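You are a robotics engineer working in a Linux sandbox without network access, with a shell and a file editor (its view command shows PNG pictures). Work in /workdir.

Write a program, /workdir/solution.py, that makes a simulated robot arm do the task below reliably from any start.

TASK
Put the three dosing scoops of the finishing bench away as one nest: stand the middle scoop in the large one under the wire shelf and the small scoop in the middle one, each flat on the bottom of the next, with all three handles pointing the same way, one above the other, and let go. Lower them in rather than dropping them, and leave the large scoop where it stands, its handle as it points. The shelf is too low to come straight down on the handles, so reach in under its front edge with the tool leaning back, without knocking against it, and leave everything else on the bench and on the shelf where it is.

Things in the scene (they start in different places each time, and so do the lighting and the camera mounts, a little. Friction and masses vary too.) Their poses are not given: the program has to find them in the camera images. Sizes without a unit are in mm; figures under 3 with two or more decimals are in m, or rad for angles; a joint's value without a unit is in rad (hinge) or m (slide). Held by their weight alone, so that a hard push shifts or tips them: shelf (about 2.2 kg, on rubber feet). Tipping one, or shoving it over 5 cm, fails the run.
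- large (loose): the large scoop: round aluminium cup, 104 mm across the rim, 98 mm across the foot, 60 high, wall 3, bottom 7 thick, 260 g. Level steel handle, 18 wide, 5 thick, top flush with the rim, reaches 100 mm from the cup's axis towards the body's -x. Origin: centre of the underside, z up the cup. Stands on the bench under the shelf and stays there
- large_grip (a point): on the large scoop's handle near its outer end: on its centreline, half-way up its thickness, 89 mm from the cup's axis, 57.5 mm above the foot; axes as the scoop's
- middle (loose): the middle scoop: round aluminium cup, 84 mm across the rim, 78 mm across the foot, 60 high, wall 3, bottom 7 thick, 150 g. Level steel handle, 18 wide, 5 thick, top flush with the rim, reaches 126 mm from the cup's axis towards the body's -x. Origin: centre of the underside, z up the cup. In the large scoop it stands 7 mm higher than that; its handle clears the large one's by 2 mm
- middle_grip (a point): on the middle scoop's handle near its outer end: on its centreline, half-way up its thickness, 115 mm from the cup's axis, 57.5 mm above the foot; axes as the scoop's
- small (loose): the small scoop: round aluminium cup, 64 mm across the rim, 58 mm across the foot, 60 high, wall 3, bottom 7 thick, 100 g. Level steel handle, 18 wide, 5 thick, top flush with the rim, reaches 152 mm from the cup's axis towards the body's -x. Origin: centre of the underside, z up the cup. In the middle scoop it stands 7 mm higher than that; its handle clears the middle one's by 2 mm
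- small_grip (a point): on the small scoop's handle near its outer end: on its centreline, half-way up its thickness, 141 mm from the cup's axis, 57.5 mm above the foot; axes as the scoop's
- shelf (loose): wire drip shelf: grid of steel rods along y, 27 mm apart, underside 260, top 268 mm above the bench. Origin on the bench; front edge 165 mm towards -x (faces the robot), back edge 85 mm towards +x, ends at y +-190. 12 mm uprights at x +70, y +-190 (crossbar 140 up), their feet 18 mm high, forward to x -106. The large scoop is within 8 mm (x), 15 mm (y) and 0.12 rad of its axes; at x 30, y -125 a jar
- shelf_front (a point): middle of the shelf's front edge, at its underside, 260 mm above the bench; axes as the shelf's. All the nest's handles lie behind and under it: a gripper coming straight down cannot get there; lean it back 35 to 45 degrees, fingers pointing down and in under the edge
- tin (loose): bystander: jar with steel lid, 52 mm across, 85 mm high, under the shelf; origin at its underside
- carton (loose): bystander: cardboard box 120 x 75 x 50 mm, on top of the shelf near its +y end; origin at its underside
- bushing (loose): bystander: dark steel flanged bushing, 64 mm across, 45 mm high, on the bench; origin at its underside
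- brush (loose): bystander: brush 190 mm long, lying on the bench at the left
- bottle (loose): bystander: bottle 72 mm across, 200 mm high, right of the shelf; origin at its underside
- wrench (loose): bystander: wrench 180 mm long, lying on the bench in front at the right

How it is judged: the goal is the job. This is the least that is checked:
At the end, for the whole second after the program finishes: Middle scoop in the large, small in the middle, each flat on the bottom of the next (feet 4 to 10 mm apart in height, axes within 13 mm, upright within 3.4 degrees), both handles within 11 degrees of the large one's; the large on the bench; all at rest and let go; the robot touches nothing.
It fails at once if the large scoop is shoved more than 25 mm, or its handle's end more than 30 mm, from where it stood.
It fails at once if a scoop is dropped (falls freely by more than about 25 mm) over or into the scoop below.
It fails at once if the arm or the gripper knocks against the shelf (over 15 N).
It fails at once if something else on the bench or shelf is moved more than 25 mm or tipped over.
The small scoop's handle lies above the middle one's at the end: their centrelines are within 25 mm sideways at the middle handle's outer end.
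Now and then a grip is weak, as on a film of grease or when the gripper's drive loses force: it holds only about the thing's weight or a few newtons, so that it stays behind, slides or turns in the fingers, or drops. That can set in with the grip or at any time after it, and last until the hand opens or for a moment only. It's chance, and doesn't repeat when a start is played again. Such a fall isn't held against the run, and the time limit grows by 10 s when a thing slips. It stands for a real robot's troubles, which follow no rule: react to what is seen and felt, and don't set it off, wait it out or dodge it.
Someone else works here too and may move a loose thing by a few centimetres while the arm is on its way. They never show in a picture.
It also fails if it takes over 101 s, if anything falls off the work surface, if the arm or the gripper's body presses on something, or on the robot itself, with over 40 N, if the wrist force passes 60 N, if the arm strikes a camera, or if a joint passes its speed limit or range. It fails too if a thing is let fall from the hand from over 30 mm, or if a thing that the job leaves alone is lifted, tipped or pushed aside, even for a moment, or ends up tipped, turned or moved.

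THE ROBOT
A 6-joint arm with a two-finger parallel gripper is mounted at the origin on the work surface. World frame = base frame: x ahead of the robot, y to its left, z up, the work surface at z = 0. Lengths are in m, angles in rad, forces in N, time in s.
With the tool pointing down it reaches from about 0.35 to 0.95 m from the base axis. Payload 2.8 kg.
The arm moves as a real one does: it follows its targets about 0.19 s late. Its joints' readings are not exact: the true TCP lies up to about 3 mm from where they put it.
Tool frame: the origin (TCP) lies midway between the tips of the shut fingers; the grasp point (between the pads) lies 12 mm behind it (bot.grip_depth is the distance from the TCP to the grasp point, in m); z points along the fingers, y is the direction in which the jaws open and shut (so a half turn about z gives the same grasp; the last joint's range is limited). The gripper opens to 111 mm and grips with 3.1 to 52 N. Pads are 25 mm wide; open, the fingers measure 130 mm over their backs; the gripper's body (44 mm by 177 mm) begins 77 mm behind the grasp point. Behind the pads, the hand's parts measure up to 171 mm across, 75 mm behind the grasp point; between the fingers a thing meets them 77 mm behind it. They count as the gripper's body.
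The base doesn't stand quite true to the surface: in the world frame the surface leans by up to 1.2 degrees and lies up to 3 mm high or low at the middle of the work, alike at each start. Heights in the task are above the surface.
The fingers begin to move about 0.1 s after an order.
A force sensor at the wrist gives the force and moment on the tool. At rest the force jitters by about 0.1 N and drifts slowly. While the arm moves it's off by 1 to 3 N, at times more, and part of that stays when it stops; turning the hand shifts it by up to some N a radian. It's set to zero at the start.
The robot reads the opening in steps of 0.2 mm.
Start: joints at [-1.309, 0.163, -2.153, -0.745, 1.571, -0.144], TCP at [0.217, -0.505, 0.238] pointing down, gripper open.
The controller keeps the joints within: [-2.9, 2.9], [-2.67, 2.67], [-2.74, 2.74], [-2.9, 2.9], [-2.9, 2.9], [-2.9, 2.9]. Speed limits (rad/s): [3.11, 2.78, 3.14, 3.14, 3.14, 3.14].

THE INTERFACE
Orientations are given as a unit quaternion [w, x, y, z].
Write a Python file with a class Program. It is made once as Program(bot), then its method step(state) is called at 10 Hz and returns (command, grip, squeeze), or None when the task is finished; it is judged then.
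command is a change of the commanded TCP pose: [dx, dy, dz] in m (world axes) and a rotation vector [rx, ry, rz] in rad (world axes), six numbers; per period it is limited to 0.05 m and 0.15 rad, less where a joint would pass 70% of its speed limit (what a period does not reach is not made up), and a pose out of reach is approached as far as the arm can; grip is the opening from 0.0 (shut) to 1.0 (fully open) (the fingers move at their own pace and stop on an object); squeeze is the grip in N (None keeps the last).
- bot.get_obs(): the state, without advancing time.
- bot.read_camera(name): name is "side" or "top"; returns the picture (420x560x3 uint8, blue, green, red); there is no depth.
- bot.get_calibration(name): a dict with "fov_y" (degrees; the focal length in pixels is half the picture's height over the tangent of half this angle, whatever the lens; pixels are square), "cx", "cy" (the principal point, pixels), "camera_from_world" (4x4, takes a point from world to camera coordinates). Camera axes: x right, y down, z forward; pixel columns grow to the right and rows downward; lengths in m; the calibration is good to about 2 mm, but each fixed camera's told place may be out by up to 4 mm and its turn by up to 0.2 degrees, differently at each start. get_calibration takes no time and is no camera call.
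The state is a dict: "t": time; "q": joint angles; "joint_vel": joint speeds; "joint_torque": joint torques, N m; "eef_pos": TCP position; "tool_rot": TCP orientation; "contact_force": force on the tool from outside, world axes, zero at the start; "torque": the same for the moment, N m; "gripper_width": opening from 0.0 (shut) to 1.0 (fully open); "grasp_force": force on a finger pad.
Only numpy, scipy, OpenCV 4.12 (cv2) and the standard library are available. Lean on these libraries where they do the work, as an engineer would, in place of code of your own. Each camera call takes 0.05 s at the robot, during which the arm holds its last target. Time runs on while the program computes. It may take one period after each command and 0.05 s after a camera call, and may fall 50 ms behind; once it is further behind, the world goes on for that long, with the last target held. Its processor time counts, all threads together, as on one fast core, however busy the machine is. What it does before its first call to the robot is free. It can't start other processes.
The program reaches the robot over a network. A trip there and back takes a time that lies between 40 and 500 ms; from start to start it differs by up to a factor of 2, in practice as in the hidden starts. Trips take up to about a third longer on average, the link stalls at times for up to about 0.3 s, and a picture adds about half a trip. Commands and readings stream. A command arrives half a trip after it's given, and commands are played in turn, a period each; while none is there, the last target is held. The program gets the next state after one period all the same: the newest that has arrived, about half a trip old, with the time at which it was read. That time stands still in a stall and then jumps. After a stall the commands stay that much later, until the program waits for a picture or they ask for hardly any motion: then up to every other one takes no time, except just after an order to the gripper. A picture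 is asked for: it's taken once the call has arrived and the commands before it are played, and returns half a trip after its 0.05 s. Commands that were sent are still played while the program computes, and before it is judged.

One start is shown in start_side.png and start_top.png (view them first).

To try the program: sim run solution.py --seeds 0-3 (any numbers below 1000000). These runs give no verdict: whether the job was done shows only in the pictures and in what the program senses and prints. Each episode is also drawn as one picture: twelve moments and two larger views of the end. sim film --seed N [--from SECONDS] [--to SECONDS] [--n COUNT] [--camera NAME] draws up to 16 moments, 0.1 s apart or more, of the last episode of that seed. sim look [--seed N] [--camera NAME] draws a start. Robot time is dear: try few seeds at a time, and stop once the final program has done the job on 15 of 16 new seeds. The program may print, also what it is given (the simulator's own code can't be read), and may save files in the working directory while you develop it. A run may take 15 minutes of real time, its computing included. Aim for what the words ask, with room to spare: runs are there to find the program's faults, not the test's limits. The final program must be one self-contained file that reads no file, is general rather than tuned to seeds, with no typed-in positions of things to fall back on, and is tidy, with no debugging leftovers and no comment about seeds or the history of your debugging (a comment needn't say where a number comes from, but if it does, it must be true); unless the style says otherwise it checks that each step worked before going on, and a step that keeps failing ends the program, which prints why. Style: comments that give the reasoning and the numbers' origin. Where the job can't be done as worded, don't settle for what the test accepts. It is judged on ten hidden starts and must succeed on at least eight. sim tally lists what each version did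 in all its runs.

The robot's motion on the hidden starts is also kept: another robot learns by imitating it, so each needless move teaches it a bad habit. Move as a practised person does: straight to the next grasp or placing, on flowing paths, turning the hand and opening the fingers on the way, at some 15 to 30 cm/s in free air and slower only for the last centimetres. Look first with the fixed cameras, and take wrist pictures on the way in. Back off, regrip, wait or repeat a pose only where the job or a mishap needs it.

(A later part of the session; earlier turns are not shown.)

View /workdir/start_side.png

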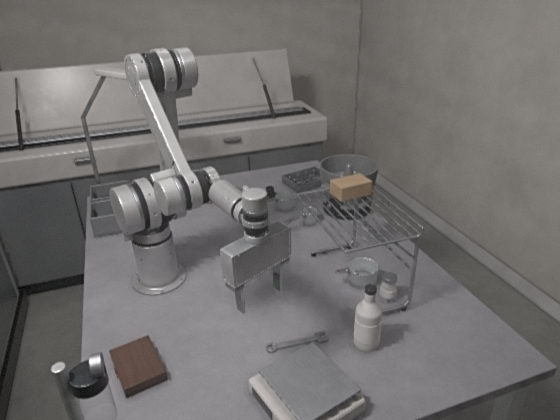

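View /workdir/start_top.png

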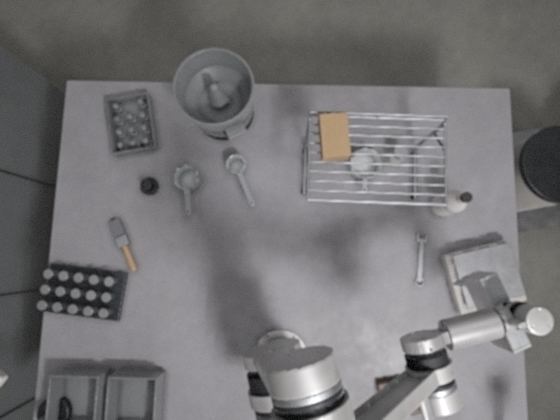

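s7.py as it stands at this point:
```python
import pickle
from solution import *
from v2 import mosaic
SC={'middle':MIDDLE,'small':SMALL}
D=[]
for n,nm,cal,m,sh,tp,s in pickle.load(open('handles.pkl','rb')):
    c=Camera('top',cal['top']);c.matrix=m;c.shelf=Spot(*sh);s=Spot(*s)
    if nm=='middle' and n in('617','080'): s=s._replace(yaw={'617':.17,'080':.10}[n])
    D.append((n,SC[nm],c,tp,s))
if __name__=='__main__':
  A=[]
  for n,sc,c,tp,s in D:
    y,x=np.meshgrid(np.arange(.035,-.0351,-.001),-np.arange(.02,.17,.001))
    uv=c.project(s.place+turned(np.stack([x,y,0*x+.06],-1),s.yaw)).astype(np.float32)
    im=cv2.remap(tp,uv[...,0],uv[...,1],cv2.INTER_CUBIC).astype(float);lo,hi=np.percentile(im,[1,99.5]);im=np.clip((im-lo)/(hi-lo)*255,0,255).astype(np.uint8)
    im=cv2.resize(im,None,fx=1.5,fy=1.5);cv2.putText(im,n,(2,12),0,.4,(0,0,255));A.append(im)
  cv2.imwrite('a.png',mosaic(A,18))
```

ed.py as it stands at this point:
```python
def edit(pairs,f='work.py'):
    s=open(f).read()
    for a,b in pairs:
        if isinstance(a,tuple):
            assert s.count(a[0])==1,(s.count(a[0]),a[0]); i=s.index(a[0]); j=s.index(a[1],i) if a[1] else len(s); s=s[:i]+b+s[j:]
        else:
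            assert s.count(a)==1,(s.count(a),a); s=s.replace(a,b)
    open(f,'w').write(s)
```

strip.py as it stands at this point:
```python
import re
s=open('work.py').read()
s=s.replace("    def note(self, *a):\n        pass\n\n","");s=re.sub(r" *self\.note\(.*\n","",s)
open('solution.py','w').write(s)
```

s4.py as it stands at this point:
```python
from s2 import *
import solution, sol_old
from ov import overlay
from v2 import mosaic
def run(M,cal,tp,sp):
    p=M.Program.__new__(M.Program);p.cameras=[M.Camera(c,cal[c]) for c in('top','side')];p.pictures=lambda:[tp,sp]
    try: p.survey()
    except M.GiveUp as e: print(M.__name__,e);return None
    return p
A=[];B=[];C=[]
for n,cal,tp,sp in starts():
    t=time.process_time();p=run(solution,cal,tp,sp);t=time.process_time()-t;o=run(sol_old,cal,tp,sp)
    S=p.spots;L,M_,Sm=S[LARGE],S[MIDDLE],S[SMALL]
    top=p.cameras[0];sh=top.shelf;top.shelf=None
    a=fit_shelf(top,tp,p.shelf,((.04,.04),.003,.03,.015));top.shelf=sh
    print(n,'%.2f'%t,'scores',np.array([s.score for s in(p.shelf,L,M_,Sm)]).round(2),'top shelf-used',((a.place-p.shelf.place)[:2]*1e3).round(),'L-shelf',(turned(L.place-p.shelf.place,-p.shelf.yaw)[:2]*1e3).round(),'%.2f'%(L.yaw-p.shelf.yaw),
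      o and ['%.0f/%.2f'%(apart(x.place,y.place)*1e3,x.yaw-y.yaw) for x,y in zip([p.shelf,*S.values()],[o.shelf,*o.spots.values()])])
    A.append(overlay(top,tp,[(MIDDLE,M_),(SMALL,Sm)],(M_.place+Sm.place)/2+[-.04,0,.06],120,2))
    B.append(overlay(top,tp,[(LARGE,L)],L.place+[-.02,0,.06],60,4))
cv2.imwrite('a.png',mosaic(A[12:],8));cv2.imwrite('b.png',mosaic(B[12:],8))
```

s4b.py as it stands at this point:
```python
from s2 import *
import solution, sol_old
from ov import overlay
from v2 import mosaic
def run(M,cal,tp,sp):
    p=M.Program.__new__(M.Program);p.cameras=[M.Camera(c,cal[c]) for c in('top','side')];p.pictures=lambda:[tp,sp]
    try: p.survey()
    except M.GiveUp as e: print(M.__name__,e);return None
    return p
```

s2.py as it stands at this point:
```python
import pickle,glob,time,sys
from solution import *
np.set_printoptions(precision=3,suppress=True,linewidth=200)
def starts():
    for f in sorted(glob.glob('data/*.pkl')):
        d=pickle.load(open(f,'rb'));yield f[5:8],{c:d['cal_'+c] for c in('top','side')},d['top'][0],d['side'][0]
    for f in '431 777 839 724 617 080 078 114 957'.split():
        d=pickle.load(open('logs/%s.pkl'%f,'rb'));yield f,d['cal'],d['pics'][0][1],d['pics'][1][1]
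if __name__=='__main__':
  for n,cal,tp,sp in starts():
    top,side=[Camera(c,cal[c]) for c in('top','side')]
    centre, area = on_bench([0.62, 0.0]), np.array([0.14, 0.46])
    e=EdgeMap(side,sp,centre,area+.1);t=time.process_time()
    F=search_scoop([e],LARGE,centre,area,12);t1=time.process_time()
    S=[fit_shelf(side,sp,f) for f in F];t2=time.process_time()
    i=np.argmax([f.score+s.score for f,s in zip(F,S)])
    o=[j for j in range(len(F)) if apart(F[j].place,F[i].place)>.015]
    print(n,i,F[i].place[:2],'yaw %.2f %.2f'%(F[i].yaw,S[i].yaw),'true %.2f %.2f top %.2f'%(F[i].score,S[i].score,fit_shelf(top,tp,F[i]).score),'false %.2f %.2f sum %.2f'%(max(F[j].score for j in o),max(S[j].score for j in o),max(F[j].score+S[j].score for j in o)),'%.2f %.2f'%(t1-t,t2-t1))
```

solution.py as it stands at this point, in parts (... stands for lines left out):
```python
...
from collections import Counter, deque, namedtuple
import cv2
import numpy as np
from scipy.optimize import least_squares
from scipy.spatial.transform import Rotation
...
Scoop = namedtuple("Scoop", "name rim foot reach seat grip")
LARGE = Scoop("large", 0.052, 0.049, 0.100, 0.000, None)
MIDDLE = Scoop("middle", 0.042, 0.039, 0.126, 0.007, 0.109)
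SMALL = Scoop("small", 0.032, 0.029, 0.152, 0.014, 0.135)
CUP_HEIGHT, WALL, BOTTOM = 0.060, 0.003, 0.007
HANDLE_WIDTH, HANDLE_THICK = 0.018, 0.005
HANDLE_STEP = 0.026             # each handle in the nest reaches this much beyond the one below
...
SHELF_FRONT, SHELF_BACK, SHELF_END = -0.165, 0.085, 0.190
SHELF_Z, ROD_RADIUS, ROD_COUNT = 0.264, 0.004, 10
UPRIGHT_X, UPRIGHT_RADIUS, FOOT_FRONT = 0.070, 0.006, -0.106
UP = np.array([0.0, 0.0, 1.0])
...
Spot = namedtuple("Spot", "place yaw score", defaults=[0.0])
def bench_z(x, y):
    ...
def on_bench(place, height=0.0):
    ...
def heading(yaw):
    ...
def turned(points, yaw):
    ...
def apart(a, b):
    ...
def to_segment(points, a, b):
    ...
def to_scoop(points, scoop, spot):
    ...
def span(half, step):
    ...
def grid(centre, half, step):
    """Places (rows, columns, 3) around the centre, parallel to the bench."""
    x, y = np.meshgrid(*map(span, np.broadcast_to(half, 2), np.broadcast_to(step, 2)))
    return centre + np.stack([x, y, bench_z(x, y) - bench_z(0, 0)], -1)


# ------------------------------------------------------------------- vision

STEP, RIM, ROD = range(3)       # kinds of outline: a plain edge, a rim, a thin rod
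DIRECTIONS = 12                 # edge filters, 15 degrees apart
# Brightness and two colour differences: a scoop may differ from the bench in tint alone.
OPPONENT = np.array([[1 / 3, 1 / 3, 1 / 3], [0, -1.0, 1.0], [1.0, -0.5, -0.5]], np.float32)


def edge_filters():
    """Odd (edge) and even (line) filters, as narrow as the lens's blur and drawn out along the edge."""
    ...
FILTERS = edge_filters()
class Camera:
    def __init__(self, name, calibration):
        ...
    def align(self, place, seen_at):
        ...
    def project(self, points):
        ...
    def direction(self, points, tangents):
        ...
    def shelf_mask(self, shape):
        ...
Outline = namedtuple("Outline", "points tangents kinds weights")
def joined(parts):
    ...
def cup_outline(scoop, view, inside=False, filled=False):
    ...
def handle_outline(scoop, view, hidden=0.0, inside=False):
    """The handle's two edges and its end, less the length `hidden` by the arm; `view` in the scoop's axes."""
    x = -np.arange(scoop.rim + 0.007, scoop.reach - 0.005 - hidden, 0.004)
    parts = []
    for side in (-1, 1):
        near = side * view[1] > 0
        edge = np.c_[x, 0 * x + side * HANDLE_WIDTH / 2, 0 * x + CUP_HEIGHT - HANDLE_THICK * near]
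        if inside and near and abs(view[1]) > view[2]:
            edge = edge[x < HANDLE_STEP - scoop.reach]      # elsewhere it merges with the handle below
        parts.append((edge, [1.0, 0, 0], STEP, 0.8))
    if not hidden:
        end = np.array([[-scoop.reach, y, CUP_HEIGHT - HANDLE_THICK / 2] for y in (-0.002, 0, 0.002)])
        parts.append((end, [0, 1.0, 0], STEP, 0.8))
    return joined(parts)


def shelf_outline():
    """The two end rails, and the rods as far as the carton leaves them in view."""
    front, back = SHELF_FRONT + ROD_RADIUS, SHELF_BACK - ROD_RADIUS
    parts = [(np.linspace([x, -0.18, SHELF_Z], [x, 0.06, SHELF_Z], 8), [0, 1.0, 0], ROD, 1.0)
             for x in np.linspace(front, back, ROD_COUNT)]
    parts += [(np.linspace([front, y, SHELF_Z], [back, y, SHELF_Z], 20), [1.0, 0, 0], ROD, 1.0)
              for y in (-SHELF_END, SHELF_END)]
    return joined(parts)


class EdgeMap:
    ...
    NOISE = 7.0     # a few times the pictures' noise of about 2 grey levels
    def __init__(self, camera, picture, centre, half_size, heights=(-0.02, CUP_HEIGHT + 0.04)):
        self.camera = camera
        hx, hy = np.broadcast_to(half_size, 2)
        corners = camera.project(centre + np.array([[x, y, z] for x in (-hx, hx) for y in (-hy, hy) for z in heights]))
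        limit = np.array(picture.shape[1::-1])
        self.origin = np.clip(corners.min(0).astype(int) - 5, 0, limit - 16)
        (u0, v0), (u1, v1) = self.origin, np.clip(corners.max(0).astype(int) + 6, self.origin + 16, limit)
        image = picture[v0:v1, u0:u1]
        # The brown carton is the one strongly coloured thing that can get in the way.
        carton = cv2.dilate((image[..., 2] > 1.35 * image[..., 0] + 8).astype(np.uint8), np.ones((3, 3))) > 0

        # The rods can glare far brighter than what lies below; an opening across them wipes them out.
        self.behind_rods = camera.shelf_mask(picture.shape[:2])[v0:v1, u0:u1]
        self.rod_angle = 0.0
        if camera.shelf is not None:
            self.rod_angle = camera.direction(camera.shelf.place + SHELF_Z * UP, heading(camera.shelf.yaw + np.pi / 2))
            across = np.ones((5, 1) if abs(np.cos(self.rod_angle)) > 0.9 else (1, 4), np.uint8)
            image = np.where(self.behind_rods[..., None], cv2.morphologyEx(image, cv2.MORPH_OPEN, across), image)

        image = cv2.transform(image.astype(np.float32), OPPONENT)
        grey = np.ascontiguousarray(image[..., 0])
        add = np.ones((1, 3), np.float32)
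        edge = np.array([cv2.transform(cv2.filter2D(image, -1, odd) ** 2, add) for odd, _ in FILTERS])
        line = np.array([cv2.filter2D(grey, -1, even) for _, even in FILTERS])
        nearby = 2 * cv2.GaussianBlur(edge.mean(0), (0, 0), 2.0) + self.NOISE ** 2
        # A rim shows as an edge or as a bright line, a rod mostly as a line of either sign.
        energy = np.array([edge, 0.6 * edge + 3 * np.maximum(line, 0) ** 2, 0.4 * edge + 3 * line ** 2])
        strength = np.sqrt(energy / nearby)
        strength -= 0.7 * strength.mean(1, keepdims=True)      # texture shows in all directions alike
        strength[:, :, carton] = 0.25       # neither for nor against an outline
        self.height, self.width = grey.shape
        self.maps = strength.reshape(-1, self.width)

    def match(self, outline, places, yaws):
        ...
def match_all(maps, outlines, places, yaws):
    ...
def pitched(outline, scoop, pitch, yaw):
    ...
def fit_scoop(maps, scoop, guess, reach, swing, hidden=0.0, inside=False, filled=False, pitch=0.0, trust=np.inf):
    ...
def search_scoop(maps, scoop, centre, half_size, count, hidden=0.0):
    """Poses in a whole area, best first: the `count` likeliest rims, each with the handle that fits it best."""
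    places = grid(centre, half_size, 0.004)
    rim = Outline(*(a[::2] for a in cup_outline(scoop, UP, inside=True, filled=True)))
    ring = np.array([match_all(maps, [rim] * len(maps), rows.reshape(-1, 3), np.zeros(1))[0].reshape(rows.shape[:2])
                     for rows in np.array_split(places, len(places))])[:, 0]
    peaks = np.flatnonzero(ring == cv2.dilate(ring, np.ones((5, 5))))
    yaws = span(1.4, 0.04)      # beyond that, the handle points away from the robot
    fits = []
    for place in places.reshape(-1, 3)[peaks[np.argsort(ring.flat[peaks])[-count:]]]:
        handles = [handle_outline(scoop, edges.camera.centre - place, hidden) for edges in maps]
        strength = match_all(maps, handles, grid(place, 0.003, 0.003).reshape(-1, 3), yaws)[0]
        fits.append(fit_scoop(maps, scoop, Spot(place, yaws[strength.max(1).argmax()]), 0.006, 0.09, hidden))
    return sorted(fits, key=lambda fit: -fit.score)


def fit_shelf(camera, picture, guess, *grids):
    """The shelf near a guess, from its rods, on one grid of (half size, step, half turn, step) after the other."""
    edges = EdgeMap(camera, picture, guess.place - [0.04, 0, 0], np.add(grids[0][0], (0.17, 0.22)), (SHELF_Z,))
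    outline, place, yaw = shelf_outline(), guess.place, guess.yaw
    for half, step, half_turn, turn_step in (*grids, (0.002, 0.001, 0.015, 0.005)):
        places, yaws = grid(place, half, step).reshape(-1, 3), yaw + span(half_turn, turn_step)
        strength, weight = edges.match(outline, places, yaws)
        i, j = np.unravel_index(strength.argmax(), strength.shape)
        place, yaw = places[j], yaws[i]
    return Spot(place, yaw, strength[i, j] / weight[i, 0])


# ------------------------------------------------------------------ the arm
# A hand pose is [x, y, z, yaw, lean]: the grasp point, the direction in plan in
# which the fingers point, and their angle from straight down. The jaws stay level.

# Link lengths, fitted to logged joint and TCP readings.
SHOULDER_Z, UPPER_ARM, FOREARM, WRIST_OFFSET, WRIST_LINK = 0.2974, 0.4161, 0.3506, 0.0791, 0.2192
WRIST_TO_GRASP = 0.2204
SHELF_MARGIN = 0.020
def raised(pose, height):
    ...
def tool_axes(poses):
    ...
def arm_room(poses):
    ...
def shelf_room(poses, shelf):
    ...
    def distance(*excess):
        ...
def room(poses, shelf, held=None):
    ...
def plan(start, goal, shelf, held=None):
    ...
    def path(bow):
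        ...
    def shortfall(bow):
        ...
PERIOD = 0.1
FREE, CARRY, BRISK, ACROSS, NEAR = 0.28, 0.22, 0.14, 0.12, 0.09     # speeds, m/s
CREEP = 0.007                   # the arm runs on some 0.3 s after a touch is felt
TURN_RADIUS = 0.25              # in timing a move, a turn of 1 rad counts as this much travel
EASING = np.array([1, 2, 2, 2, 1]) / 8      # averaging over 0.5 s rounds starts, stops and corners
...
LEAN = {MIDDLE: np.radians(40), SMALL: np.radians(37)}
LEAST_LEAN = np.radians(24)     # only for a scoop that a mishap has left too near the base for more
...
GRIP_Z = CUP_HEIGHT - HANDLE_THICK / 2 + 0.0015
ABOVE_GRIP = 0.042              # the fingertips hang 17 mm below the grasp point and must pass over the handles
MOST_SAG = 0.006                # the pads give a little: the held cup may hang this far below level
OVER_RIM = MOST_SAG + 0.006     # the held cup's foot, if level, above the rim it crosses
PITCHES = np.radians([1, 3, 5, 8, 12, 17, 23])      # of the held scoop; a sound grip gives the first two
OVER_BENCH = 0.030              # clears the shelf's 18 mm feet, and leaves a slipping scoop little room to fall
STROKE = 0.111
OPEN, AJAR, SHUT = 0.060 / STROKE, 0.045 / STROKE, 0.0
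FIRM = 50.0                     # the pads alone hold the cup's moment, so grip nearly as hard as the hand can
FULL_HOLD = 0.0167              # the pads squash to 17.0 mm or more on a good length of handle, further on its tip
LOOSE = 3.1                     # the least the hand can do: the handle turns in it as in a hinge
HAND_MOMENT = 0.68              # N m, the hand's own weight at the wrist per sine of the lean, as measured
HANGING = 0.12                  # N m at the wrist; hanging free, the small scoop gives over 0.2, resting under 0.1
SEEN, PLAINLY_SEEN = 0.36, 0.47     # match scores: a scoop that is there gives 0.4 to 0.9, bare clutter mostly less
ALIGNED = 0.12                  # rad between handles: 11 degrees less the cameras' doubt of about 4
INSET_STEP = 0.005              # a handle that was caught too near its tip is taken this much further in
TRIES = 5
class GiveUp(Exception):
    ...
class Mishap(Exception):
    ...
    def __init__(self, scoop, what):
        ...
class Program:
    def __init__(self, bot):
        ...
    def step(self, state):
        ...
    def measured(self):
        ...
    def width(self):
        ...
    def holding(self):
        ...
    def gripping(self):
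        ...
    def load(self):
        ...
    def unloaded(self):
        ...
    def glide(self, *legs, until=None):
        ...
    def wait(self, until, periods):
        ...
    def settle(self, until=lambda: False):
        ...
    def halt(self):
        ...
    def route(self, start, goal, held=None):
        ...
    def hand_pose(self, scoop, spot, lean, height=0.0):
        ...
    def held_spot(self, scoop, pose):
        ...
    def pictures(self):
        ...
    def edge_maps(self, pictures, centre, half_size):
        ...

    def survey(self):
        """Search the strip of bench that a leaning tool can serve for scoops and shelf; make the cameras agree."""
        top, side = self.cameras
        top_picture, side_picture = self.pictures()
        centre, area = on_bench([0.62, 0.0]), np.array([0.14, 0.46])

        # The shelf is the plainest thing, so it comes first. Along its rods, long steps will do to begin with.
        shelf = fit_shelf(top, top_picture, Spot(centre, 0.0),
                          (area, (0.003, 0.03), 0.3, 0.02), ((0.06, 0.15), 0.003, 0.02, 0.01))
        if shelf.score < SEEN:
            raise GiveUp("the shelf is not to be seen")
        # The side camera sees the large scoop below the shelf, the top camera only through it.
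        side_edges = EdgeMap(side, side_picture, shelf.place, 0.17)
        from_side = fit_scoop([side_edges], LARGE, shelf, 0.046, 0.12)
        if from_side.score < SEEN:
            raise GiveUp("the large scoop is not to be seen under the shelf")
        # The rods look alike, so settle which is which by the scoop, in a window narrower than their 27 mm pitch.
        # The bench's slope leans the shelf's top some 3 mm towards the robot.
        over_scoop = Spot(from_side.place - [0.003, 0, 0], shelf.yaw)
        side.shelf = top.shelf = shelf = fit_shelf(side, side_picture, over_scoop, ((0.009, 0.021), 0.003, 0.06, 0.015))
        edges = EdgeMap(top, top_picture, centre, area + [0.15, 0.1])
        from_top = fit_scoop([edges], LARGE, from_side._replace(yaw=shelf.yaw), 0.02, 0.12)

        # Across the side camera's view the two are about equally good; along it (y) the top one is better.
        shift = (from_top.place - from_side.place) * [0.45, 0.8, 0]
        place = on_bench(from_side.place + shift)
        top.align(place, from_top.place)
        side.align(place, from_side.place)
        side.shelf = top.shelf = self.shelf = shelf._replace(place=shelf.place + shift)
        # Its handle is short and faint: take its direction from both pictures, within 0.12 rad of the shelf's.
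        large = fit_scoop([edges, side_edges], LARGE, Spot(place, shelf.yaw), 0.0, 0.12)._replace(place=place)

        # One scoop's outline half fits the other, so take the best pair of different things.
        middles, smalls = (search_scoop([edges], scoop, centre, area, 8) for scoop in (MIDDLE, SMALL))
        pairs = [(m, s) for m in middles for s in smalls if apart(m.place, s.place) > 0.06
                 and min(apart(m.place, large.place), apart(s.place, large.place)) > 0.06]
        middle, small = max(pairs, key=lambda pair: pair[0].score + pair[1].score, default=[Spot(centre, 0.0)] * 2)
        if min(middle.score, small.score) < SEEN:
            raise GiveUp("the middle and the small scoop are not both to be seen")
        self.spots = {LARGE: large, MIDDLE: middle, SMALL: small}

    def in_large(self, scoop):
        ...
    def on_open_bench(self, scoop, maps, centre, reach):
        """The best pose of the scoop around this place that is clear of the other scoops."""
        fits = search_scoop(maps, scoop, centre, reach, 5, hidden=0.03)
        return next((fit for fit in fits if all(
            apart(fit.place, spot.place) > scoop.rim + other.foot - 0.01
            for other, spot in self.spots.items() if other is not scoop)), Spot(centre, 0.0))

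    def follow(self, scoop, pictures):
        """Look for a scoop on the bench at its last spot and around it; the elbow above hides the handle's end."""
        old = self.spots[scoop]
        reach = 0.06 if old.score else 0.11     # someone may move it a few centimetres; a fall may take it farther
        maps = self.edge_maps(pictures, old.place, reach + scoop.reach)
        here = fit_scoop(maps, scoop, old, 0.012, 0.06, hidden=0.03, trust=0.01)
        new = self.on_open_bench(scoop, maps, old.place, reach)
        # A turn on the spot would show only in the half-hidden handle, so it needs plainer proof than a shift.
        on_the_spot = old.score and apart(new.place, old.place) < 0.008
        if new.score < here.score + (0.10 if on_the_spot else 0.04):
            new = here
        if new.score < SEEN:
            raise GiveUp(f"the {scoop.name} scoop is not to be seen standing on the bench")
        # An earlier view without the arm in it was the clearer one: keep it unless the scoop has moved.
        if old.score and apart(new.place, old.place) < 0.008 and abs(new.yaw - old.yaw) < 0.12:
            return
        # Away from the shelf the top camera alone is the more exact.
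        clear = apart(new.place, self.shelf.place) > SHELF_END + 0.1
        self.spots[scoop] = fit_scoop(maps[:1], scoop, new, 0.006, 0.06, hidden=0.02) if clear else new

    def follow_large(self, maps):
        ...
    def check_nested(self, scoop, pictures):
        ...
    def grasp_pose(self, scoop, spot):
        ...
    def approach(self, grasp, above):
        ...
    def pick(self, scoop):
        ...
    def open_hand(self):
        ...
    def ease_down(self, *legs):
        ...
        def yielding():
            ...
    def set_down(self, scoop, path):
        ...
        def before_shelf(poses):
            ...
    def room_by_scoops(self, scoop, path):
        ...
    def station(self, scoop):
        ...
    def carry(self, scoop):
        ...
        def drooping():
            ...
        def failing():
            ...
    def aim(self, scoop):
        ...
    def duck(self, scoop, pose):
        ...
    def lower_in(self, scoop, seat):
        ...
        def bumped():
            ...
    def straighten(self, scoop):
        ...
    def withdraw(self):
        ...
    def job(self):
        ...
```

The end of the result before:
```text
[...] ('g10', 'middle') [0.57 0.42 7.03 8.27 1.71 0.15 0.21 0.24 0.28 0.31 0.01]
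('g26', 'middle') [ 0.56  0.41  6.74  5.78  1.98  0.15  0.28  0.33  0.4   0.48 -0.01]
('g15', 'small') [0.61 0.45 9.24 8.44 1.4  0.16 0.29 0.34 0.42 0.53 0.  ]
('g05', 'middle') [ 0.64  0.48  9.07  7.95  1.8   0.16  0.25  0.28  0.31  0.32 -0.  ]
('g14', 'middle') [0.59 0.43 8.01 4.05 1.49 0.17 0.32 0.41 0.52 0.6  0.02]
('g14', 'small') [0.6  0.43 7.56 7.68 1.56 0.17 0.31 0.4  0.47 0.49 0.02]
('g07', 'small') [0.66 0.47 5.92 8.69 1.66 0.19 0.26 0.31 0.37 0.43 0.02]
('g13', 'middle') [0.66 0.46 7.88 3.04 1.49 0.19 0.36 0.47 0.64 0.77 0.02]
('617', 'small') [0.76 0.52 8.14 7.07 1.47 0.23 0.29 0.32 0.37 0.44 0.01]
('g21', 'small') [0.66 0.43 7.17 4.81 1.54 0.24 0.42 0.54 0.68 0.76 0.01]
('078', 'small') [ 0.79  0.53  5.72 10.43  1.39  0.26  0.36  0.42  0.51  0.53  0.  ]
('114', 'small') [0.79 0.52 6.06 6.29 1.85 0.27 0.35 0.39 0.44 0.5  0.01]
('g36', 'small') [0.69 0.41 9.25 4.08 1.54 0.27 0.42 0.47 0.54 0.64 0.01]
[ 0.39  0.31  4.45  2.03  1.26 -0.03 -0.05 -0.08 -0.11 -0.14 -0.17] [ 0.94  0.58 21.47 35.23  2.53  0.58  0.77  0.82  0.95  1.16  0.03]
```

```bash
cd /workdir && cat > s9.py <<'EOF'
from s7 import *
np.set_printoptions(precision=2,suppress=True,linewidth=200)
def samp(im,c,P):
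    uv=c.project(P).astype(np.float32);return cv2.remap(im,uv[...,0],uv[...,1],cv2.INTER_LINEAR)
def feats(sc,c,tp,s,yaws):
    e=EdgeMap(c,tp,s.place,.19);H=handle_outline(sc,c.centre-s.place)
    a,w=e.match(H,grid(s.place,.001,.001).reshape(-1,3),yaws);h=a.max(1)/w[:,0]
    im=cv2.transform(tp.astype(np.float32),OPPONENT);g=cv2.GaussianBlur(im[...,0],(0,0),.8)
    xx,yy,xy=(cv2.Sobel(g,-1,*o,ksize=3)/4 for o in((2,0),(0,2),(1,1)))
    k=np.sqrt(np.maximum(xx*yy-xy*xy,0));k=cv2.GaussianBlur(k**2,(0,0),1.3)**.5
    t=samp(k,c,(s.place+.06*UP-(sc.reach-.006)*heading(yaws))[None])[0]
    x=-np.arange(sc.rim+.005,sc.reach-.008,.002)
    def line(y): return samp(im,c,s.place+turned(np.c_[x,0*x+y,0*x+.058],yaws[:,None]))
    C=[]
    for sd in(-1,1):
        d=line(sd*.006)-line(sd*.012);m=np.linalg.norm(d.mean(1),axis=-1);C.append(m)
    C=np.array(C);C=C/np.hypot(C,3)
    return h,t,C.min(0),C.mean(0)
yaws=span(1.4,.01);R=[]
for n,sc,c,tp,s in D:
    if (n,sc.name)==('g29','middle'): s=s._replace(yaw=s.yaw-.05)
    F=feats(sc,c,tp,s,yaws);near=abs(yaws-s.yaw)<.06;far=abs(yaws-s.yaw)>.12
    R.append((n,sc.name,F,near,far,s.yaw))
R.sort(key=lambda r:r[2][0][r[3]].max()-r[2][0][r[4]].max())
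for n,nm,F,near,far,y in R[:16]: print(n,nm,[np.array([f[near].max(),f[far].max()]) for f in F])
for k in(1,2,3):
 for a in(0,.3,.5,.8):
  for b in(0,.3,.6):
    M=[]
    for n,nm,(h,t,cm,ca),near,far,y in R:
        v=h+a*t/np.hypot(t,k)+b*cm;M.append((v[near].max()-v[far].max())/(1+a+b))
    print(k,a,b,np.sort(M)[:6])
EOF
python3 s9.py
```

```text
617 middle [array([0.5 , 0.53]), array([3.5 , 1.94], dtype=float32), array([0.92, 0.9 ], dtype=float32), array([0.93, 0.92], dtype=float32)]
080 middle [array([0.43, 0.45]), array([3.74, 1.69], dtype=float32), array([0.83, 0.8 ], dtype=float32), array([0.85, 0.82], dtype=float32)]
g29 middle [array([0.39, 0.36]), array([2.46, 3.  ], dtype=float32), array([0.76, 0.88], dtype=float32), array([0.82, 0.88], dtype=float32)]
g10 small [array([0.51, 0.45]), array([1.77, 1.67], dtype=float32), array([0.86, 0.79], dtype=float32), array([0.88, 0.81], dtype=float32)]
g12 small [array([0.54, 0.46]), array([2.99, 3.35], dtype=float32), array([0.88, 0.84], dtype=float32), array([0.89, 0.84], dtype=float32)]
g13 small [array([0.53, 0.44]), array([2.88, 3.28], dtype=float32), array([0.48, 0.93], dtype=float32), array([0.73, 0.95], dtype=float32)]
g03 middle [array([0.57, 0.46]), array([1.95, 2.57], dtype=float32), array([0.95, 0.9 ], dtype=float32), array([0.96, 0.92], dtype=float32)]
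g15 middle [array([0.63, 0.51]), array([2.4 , 0.85], dtype=float32), array([0.93, 0.96], dtype=float32), array([0.96, 0.96], dtype=float32)]
g12 middle [array([0.5 , 0.38]), array([2.47, 2.21], dtype=float32), array([0.94, 0.98], dtype=float32), array([0.95, 0.98], dtype=float32)]
g10 middle [array([0.57, 0.42]), array([2.12, 2.51], dtype=float32), array([0.87, 0.88], dtype=float32), array([0.9 , 0.91], dtype=float32)]
g26 middle [array([0.56, 0.41]), array([2.34, 2.63], dtype=float32), array([0.91, 0.85], dtype=float32), array([0.91, 0.9 ], dtype=float32)]
g15 small [array([0.61, 0.45]), array([2.62, 2.7 ], dtype=float32), array([0.91, 0.93], dtype=float32), array([0.94, 0.95], dtype=float32)]
g05 middle [array([0.64, 0.48]), array([3.15, 1.88], dtype=float32), array([0.95, 0.88], dtype=float32), array([0.95, 0.89], dtype=float32)]
g14 middle [array([0.59, 0.43]), array([2.31, 0.98], dtype=float32), array([0.85, 0.68], dtype=float32), array([0.91, 0.78], dtype=float32)]
g14 small [array([0.6 , 0.43]), array([2.52, 2.92], dtype=float32), array([0.88, 0.84], dtype=float32), array([0.92, 0.86], dtype=float32)]
g07 small [array([0.66, 0.47]), array([1.87, 3.87], dtype=float32), array([0.93, 0.94], dtype=float32), array([0.96, 0.95], dtype=float32)]
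1 0 0 [-0.03 -0.02  0.02  0.07  0.08  0.09]
1 0 0.3 [-0.06 -0.03  0.03  0.03  0.05  0.07]
1 0 0.6 [-0.14 -0.04  0.03  0.05  0.05  0.05]
1 0.3 0 [0.   0.04 0.07 0.12 0.14 0.14]
1 0.3 0.3 [-0.01  0.04  0.05  0.1   0.11  0.11]
1 0.3 0.6 [-0.03 -0.02  0.04  0.1   0.1   0.11]
1 0.5 0 [0.01 0.05 0.11 0.12 0.14 0.15]
1 0.5 0.3 [-0.    0.05  0.1   0.1   0.11  0.15]
1 0.5 0.6 [-0.01  0.02  0.05  0.1   0.11  0.12]
1 0.8 0 [0.03 0.06 0.11 0.13 0.14 0.14]
1 0.8 0.3 [0.01 0.06 0.11 0.11 0.14 0.15]
1 0.8 0.6 [0.   0.06 0.08 0.09 0.11 0.12]
2 0 0 [-0.03 -0.02  0.02  0.07  0.08  0.09]
2 0 0.3 [-0.06 -0.03  0.03  0.03  0.05  0.07]
2 0 0.6 [-0.14 -0.04  0.03  0.05  0.05  0.05]
2 0.3 0 [0.02 0.07 0.1  0.12 0.14 0.16]
2 0.3 0.3 [0.   0.06 0.07 0.11 0.13 0.13]
2 0.3 0.6 [-0.02 -0.01  0.07  0.11  0.11  0.12]
2 0.5 0 [0.04 0.09 0.12 0.16 0.17 0.18]
2 0.5 0.3 [0.02 0.09 0.12 0.12 0.13 0.16]
2 0.5 0.6 [0.01 0.04 0.08 0.12 0.12 0.14]
2 0.8 0 [0.06 0.11 0.13 0.13 0.17 0.18]
2 0.8 0.3 [0.04 0.11 0.13 0.14 0.14 0.15]
2 0.8 0.6 [0.03 0.1  0.11 0.11 0.12 0.13]
3 0 0 [-0.03 -0.02  0.02  0.07  0.08  0.09]
3 0 0.3 [-0.06 -0.03  0.03  0.03  0.05  0.07]
3 0 0.6 [-0.14 -0.04  0.03  0.05  0.05  0.05]
3 0.3 0 [0.02 0.07 0.1  0.12 0.13 0.16]
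3 0.3 0.3 [0.   0.05 0.08 0.11 0.12 0.13]
3 0.3 0.6 [-0.03 -0.    0.07  0.11  0.11  0.12]
3 0.5 0 [0.04 0.1  0.11 0.15 0.16 0.17]
3 0.5 0.3 [0.02 0.1  0.11 0.11 0.14 0.14]
3 0.5 0.6 [0.01 0.03 0.09 0.12 0.12 0.13]
3 0.8 0 [0.07 0.09 0.12 0.13 0.17 0.18]
3 0.8 0.3 [0.04 0.1  0.13 0.13 0.15 0.15]
3 0.8 0.6 [0.03 0.09 0.11 0.11 0.12 0.13]
```

```bash
cd /workdir && cat > e11.py <<'EOF'
from ed import edit
edit([
("STEP, RIM, ROD = range(3)       # kinds of outline: a plain edge, a rim, a thin rod",
 "STEP, RIM, ROD, SPECK = range(4)    # kinds of outline: a plain edge, a rim, a thin rod, a small sharp spot"),
("""        strength[:, :, carton] = 0.25 ""","""        # Only a speck curves the brightness both ways at once; 2.5 is what a hole or a glint gives, noise about 0.6.
        xx, yy, xy = (cv2.Sobel(cv2.GaussianBlur(grey, (0, 0), 0.8), -1, *d) / 4 for d in ((2, 0), (0, 2), (1, 1)))
        speck = cv2.GaussianBlur(np.maximum(xx * yy - xy ** 2, 0), (0, 0), 1.3)
        strength = np.vstack([strength, np.broadcast_to(np.sqrt(speck / (speck + 2.5 ** 2)), strength[:1].shape)])
        strength[:, :, carton] = 0.25 """),
("""def shelf_outline():""",'''def with_tip(handle, scoop):
    """The handle's outline with the hole and the glint at its tip, which count nearly as much as all its edges.

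    A handle can be as grey as the bench, and the strip between it and its shadow then has the better edges.
    """
    tip = [0.006 - scoop.reach, 0, CUP_HEIGHT], [1.0, 0, 0], SPECK, 0.8 * handle.weights.sum()
    return Outline(*(np.concatenate([old, [new]]) for old, new in zip(handle, tip)))


def shelf_outline():'''),
("""        strength = match_all(maps, handles, grid(place, 0.003""","""        if not hidden:
            handles = [with_tip(handle, scoop) for handle in handles]
        strength = match_all(maps, handles, grid(place, 0.003"""),
("0.006, 0.09, hidden))","0.006, 0.06, hidden))"),
(('def fit_shelf(','# ------------------------------------------------------------------ the arm'),
'''def search_shelf(camera, picture, centre, half_size):
    """The shelf in a whole area: first across its rods, then along them, then finely."""
    edges = EdgeMap(camera, picture, centre - [0.04, 0, 0], half_size + [0.17, 0.22], (SHELF_Z,))
    outline, place, yaw = shelf_outline(), centre, 0.0
    for half, step, half_turn, turn_step in ((half_size, (0.003, 0.03), 0.3, 0.02), ((0.06, 0.15), 0.003, 0.02, 0.01),
                                             (0.002, 0.001, 0.015, 0.005)):
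        places, yaws = grid(place, half, step).reshape(-1, 3), yaw + span(half_turn, turn_step)
        strength, weight = edges.match(outline, places, yaws)
        i, j = np.unravel_index(strength.argmax(), strength.shape)
        place, yaw = places[j], yaws[i]
    return Spot(place, yaw, strength[i, j] / weight[i, 0])


'''),
(("        # The shelf is the plainest thing","        # Its handle is short and faint"),
'''        # The shelf is the plainest thing, so it comes first and tells where to look for the large scoop.
        top.shelf = shelf = search_shelf(top, top_picture, centre, area)
        if shelf.score < SEEN:
            raise GiveUp("the shelf is not to be seen")
        # The side camera sees the large scoop below the shelf, the top camera only through it.
        side_edges = EdgeMap(side, side_picture, shelf.place, 0.17)
        from_side = fit_scoop([side_edges], LARGE, shelf, 0.046, 0.12)
        if from_side.score < SEEN:
            raise GiveUp("the large scoop is not to be seen under the shelf")
        edges = EdgeMap(top, top_picture, centre, area + [0.15, 0.1])
        from_top = fit_scoop([edges], LARGE, from_side._replace(yaw=shelf.yaw), 0.02, 0.12)

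        # Across the side camera's view the two are about equally good; along it (y) the top one is better.
        place = on_bench(from_side.place + (from_top.place - from_side.place) * [0.45, 0.8, 0])
        top.align(place, from_top.place)
        side.align(place, from_side.place)
        side.shelf = top.shelf = self.shelf = shelf._replace(place=shelf.place + place - from_top.place)
'''),
(("        # A turn on the spot would show","        if new.score < SEEN:\n            raise GiveUp(f\"the {scoop.name} scoop is not to be seen standing"),
'''        slid = fit_scoop(maps, scoop, new._replace(yaw=old.yaw), 0.004, 0.06, hidden=0.03)
        # Believe in a shift, and then in a turn, only as far as it fits clearly better.
        new = (here, slid, new)[np.argmax([here.score + 0.04, slid.score, new.score - 0.03])]
'''),
])
EOF
python3 e11.py && python3 strip.py; sed -i 's/a=fit_shelf(top.*$/top.shelf=sh/; s/^    print(n,.%.2f.%t,.scores.,\(.*\),.top shelf-used.*.L-shelf./    print(n,"%.2f"%t,\1,"L-shelf"/' s4.py; python3 s4.py; grep -n "def follow(" -A24 work.py
```

```text
g00 1.05 [0.7  0.7  0.69 0.78] L-shelf [ 7. 14.] 0.07 ['4/-0.00', '0/-0.00', '0/0.00', '1/-0.00']
g01 0.70 [0.98 0.78 0.85 0.75] L-shelf [7. 7.] -0.14 ['6/0.01', '0/-0.00', '0/0.00', '0/0.00']
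g02 0.71 [0.8  0.64 0.66 0.69] L-shelf [ 4. -9.] 0.05 ['6/-0.01', '0/0.00', '0/0.00', '0/0.00']
g03 0.73 [1.03 0.64 0.69 0.67] L-shelf [ 5. -1.] -0.04 ['2/-0.01', '0/-0.00', '1/0.01', '0/0.00']
g04 0.68 [0.82 0.77 0.74 0.84] L-shelf [-4.  6.] 0.01 ['3/0.00', '0/0.00', '1/-0.01', '0/0.00']
g05 0.69 [0.83 0.66 0.68 0.71] L-shelf [-6. -7.] -0.07 ['10/-0.00', '0/-0.00', '0/0.00', '0/-0.00']
g06 0.88 [0.86 0.82 0.68 0.8 ] L-shelf [-1. 11.] 0.08 ['1/0.03', '0/0.00', '0/0.00', '0/0.00']
g07 0.85 [0.93 0.56 0.69 0.7 ] L-shelf [12.  6.] -0.01 ['3/0.01', '1/-0.00', '1/0.00', '0/0.00']
g08 0.71 [0.99 0.64 0.84 0.85] L-shelf [12. -2.] -0.03 ['5/-0.01', '0/0.00', '0/0.00', '0/0.00']
g09 0.70 [0.77 0.67 0.72 0.74] L-shelf [-3.  4.] -0.06 ['6/0.00', '0/-0.00', '0/0.00', '0/0.00']
g10 0.71 [0.75 0.72 0.61 0.6 ] L-shelf [2. 2.] -0.02 ['8/0.00', '0/-0.00', '0/0.00', '0/0.00']
g11 0.71 [0.95 0.56 0.8  0.69] L-shelf [-5. 17.] -0.04 ['3/0.00', '0/0.00', '0/0.00', '0/0.00']
g12 0.73 [0.77 0.59 0.67 0.66] L-shelf [ 6. -5.] 0.04 ['9/0.01', '1/-0.00', '1/0.00', '1/0.08']
g13 0.78 [1.07 0.57 0.73 0.63] L-shelf [10. -2.] 0.01 ['15/0.00', '0/0.00', '0/0.00', '1/-0.00']
g14 0.76 [1.04 0.48 0.54 0.68] L-shelf [ 2. 14.] 0.01 ['7/0.00', '0/-0.01', '1/-0.01', '0/0.00']
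g15 0.90 [0.82 0.66 0.67 0.66] L-shelf [ 5. -0.] -0.01 ['3/0.01', '0/-0.00', '0/0.00', '0/0.00']
g16 0.81 [1.08 0.7  0.8  0.77] L-shelf [  5. -11.] 0.07 ['4/0.00', '0/-0.01', '0/0.00', '0/0.00']
g17 0.93 [0.85 0.76 0.83 0.77] L-shelf [  4. -14.] -0.08 ['3/0.02', '0/0.00', '0/0.00', '0/0.00']
g18 0.70 [0.85 0.89 0.81 0.85] L-shelf [-9. -9.] -0.08 ['3/-0.00', '0/-0.01', '0/0.00', '0/0.00']
g19 0.84 [1.12 0.55 0.8  0.86] L-shelf [5. 1.] -0.05 ['4/-0.01', '0/0.01', '0/0.00', '0/0.00']
g20 0.82 [0.83 0.71 0.77 0.78] L-shelf [-5.  3.] 0.06 ['4/0.00', '0/-0.00', '0/0.00', '0/0.00']
g21 0.95 [0.96 0.52 0.86 0.69] L-shelf [14.  4.] 0.11 ['13/-0.03', '0/0.00', '0/0.01', '0/0.00']
g22 0.88 [1.01 0.6  0.76 0.76] L-shelf [-3. -3.] -0.02 ['83/0.14', '108/-0.02', '9/0.00', '9/0.00']
g23 0.77 [1.02 0.58 0.72 0.85] L-shelf [-1. 17.] 0.05 ['0/0.00', '0/0.01', '0/0.00', '0/0.00']
g24 0.89 [0.83 0.65 0.77 0.71] L-shelf [-3. -0.] -0.07 ['5/0.00', '0/-0.03', '0/0.00', '1/0.00']
g25 0.71 [0.95 0.69 0.82 0.8 ] L-shelf [-2. 11.] -0.10 ['4/0.03', '0/0.00', '0/0.00', '0/0.00']
g26 0.91 [0.79 0.6  0.75 0.64] L-shelf [4. 6.] -0.10 ['5/-0.00', '0/0.00', '0/0.00', '0/-0.00']
g27 0.74 [0.8  0.8  0.89 0.84] L-shelf [  5. -12.] 0.01 ['3/0.01', '0/0.01', '0/0.00', '0/0.00']
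g28 0.89 [0.88 0.75 0.82 0.79] L-shelf [ 6. 15.] -0.03 ['5/0.00', '0/-0.00', '0/0.00', '0/0.00']
g29 0.76 [1.04 0.65 0.65 0.75] L-shelf [3. 7.] 0.05 ['1/0.00', '0/0.00', '0/-0.16', '0/0.00']
g30 0.91 [0.86 0.71 0.79 0.82] L-shelf [-1. -6.] -0.13 ['5/0.01', '0/-0.00', '0/0.00', '0/0.00']
sol_old the shelf is not to be seen over the large scoop
g31 0.81 [0.94 0.58 0.81 0.79] L-shelf [-1.  8.] -0.10 None
sol_old the shelf is not to be seen over the large scoop
g32 0.72 [0.78 0.58 0.77 0.75] L-shelf [5. 7.] 0.10 None
g33 0.76 [0.73 0.66 0.8  0.84] L-shelf [ 7. -6.] -0.07 ['3/-0.01', '0/0.00', '0/0.00', '0/0.00']
g34 0.90 [0.76 0.77 0.85 0.82] L-shelf [  9. -13.] 0.01 ['3/-0.01', '0/-0.00', '0/0.00', '0/0.00']
g35 0.73 [0.92 0.74 0.81 0.85] L-shelf [ 6. -7.] 0.00 ['1/0.00', '0/0.00', '0/-0.00', '0/0.00']
g36 0.87 [0.74 0.79 0.78 0.73] L-shelf [5. 3.] 0.09 ['5/0.02', '0/-0.01', '0/0.00', '0/0.00']
g37 0.82 [0.85 0.82 0.8  0.91] L-shelf [ 7. 11.] 0.01 ['3/-0.01', '0/-0.00', '0/0.00', '0/0.00']
g38 0.71 [0.87 0.64 0.88 0.82] L-shelf [  2. -10.] -0.10 ['6/0.03', '0/0.00', '0/0.00', '0/0.00']
g39 0.76 [1.11 0.73 0.8  0.8 ] L-shelf [ 6. -2.] 0.11 ['4/0.01', '1/-0.01', '0/0.00', '0/0.00']
g40 0.73 [0.92 0.59 0.69 0.88] L-shelf [ 10. -11.] 0.04 ['19/-0.01', '0/0.00', '1/-0.01', '0/0.00']
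g41 0.77 [0.71 0.7  0.67 0.68] L-shelf [ 1. -2.] -0.04 ['5/0.01', '0/0.00', '1/0.01', '0/0.00']
431 0.71 [0.79 0.69 0.79 0.88] L-shelf [ 4. -6.] -0.08 ['5/0.02', '0/0.00', '1/-0.00', '1/0.00']
777 0.75 [0.94 0.66 0.84 0.8 ] L-shelf [5. 1.] 0.08 ['7/-0.00', '0/-0.00', '1/-0.00', '0/0.00']
839 0.74 [0.97 0.69 0.84 0.75] L-shelf [3. 4.] 0.05 ['5/0.01', '0/0.00', '0/0.00', '0/0.00']
724 0.93 [0.95 0.64 0.85 0.84] L-shelf [ 8. -0.] 0.07 ['3/0.02', '0/-0.01', '1/-0.01', '0/0.00']
617 0.81 [0.95 0.61 0.66 0.8 ] L-shelf [ 5. -9.] 0.12 ['5/0.01', '0/-0.01', '1/0.18', '0/-0.00']
080 0.90 [0.65 0.6  0.6  0.73] L-shelf [-1.  2.] 0.07 ['1/-0.01', '1/-0.00', '1/-0.23', '1/0.00']
078 0.75 [0.96 0.64 0.76 0.81] L-shelf [10.  4.] 0.05 ['2/-0.00', '0/-0.00', '0/0.00', '0/0.00']
114 0.91 [0.85 0.75 0.74 0.81] L-shelf [4. 7.] 0.01 ['2/0.01', '0/0.00', '0/0.00', '0/0.00']
sol_old the shelf is not to be seen over the large scoop
957 0.76 [1.02 0.51 0.76 0.78] L-shelf [  3. -18.] 0.13 None
656:    def follow(self, scoop, pictures):
657-        """Look for a scoop on the bench at its last spot and around it; the elbow above hides the handle's end."""
658-        old = self.spots[scoop]
659-        reach = 0.06 if old.score else 0.11     # someone may move it a few centimetres; a fall may take it farther
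660-        maps = self.edge_maps(pictures, old.place, reach + scoop.reach)
661-        here = fit_scoop(maps, scoop, old, 0.012, 0.06, hidden=0.03, trust=0.01)
662-        new = self.on_open_bench(scoop, maps, old.place, reach)
663-        self.note('again', scoop.name, (here.place - old.place)*1e3, round(here.score,2), (new.place - old.place)*1e3, round(new.yaw-old.yaw,3), round(new.score,2))
664-        slid = fit_scoop(maps, scoop, new._replace(yaw=old.yaw), 0.004, 0.06, hidden=0.03)
665-        # Believe in a shift, and then in a turn, only as far as it fits clearly better.
666-        new = (here, slid, new)[np.argmax([here.score + 0.04, slid.score, new.score - 0.03])]
667-        if new.score < SEEN:
668-            raise GiveUp(f"the {scoop.name} scoop is not to be seen standing on the bench")
669-        # An earlier view without the arm in it was the clearer one: keep it unless the scoop has moved.
670-        if old.score and apart(new.place, old.place) < 0.008 and abs(new.yaw - old.yaw) < 0.12:
671-            return
672-        # Away from the shelf the top camera alone is the more exact.
673-        clear = apart(new.place, self.shelf.place) > SHELF_END + 0.1
674-        self.spots[scoop] = fit_scoop(maps[:1], scoop, new, 0.006, 0.06, hidden=0.02) if clear else new
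675-
676-    def follow_large(self, maps):
677-        """Take note if the large scoop has moved: its outline then fits clearly better elsewhere."""
678-        old, filled = self.spots[LARGE], self.in_large(MIDDLE)
679-        same, moved = (fit_scoop(maps, LARGE, old, reach, 0.0, hidden=0.02 * filled, filled=filled)
680-                       for reach in (0.0, 0.044))
```

```bash
cd /workdir && cat > e12.py <<'EOF'
from ed import edit
edit([
(('def with_tip(','def shelf_outline():'),''),
("""        if not hidden:
            handles = [with_tip(handle, scoop) for handle in handles]
""",""),
("0.006, 0.06, hidden))","0.006, 0.09, hidden))"),
("    yaws = span(1.4, 0.04)      # beyond that, the handle points away from the robot\n","    yaws = span(ANY_YAW, 0.04)\n"),
("DIRECTIONS = 12 ","ANY_YAW = 1.4                   # beyond that, a handle points away from the robot\nDIRECTIONS = 12 "),
("def search_shelf(",'''def confirm_handle(edges, scoop, spot):
    """The spot with the handle's direction settled by its edges and, nearly as much, the hole and glint at its tip.

    A handle can be as grey as the bench, and the strip between it and its shadow then has the better edges.
    """
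    handle = handle_outline(scoop, edges.camera.centre - spot.place)
    tip = [0.006 - scoop.reach, 0, CUP_HEIGHT], [1.0, 0, 0], SPECK, 0.8 * handle.weights.sum()
    handle = Outline(*(np.concatenate([old, [new]]) for old, new in zip(handle, tip)))
    yaws = span(ANY_YAW, 0.01)
    yaw = yaws[edges.match(handle, spot.place[None], yaws)[0].argmax()]
    return spot if abs(yaw - spot.yaw) < 0.05 else spot._replace(yaw=yaw)      # a glint may sit on either corner


def search_shelf('''),
("        self.spots = {LARGE: large, MIDDLE: middle, SMALL: small}",
 "        self.spots = {LARGE: large, MIDDLE: confirm_handle(edges, MIDDLE, middle),\n                      SMALL: confirm_handle(edges, SMALL, small)}"),
])
EOF
python3 e12.py && python3 strip.py; python3 s4.py | awk '{print $1,$(NF-1),$NF}' | grep -v "0.0[01]', .*0.0[01]'\]"
cat > s10.py <<'EOF'
# replay the second looks of the logged runs through the new follow()
from s4b import *
for n in '431 777 839 724 617 080 078 114 639 242 017 549'.split():
    d=pickle.load(open('logs/%s.pkl'%n,'rb'));P=d['pics'];p=run(solution,d['cal'],P[0][1],P[1][1])
    for sc,k in((MIDDLE,2),(SMALL,6)):
        if n in '639 242 017 549' and sc is SMALL: continue
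        o=p.spots[sc];p.follow(sc,[P[k][1],P[k+1][1]]);s=p.spots[sc];print(n,sc.name,((s.place-o.place)[:2]*1e3).round(),'%.2f %.2f'%(s.yaw-o.yaw,s.score))
        p.spots[sc]=p.spots[LARGE]
EOF
python3 s10.py
```

```text
g03 '0/0.07', '0/0.00']
g29 '0/-0.11', '0/0.00']
sol_old large scoop
g31 -0.10 None
sol_old large scoop
g32 0.10 None
617 '1/0.18', '1/0.00']
080 '1/-0.24', '1/0.00']
sol_old large scoop
957 0.13 None
431 middle [0. 0.] 0.00 0.79
431 small [0. 0.] 0.00 0.88
777 middle [-18. -27.] -0.00 0.84
777 small [0. 0.] 0.00 0.80
839 middle [0. 0.] 0.00 0.84
839 small [0. 0.] 0.00 0.75
724 middle [0. 0.] 0.00 0.85
724 small [0. 0.] 0.00 0.84
617 middle [19. -4.] 0.01 0.71
617 small [0. 0.] 0.00 0.80
080 middle [0. 0.] 0.00 0.60
080 small [0. 0.] 0.00 0.73
078 middle [30. 15.] -0.01 0.68
078 small [0. 0.] 0.00 0.81
114 middle [0. 0.] 0.00 0.74
114 small [0. 0.] 0.00 0.81
639 middle [0. 0.] 0.00 0.69
242 middle [0. 0.] 0.00 0.68
017 middle [0. 0.] 0.00 0.69
549 middle [ 9. 12.] 0.00 0.72
```

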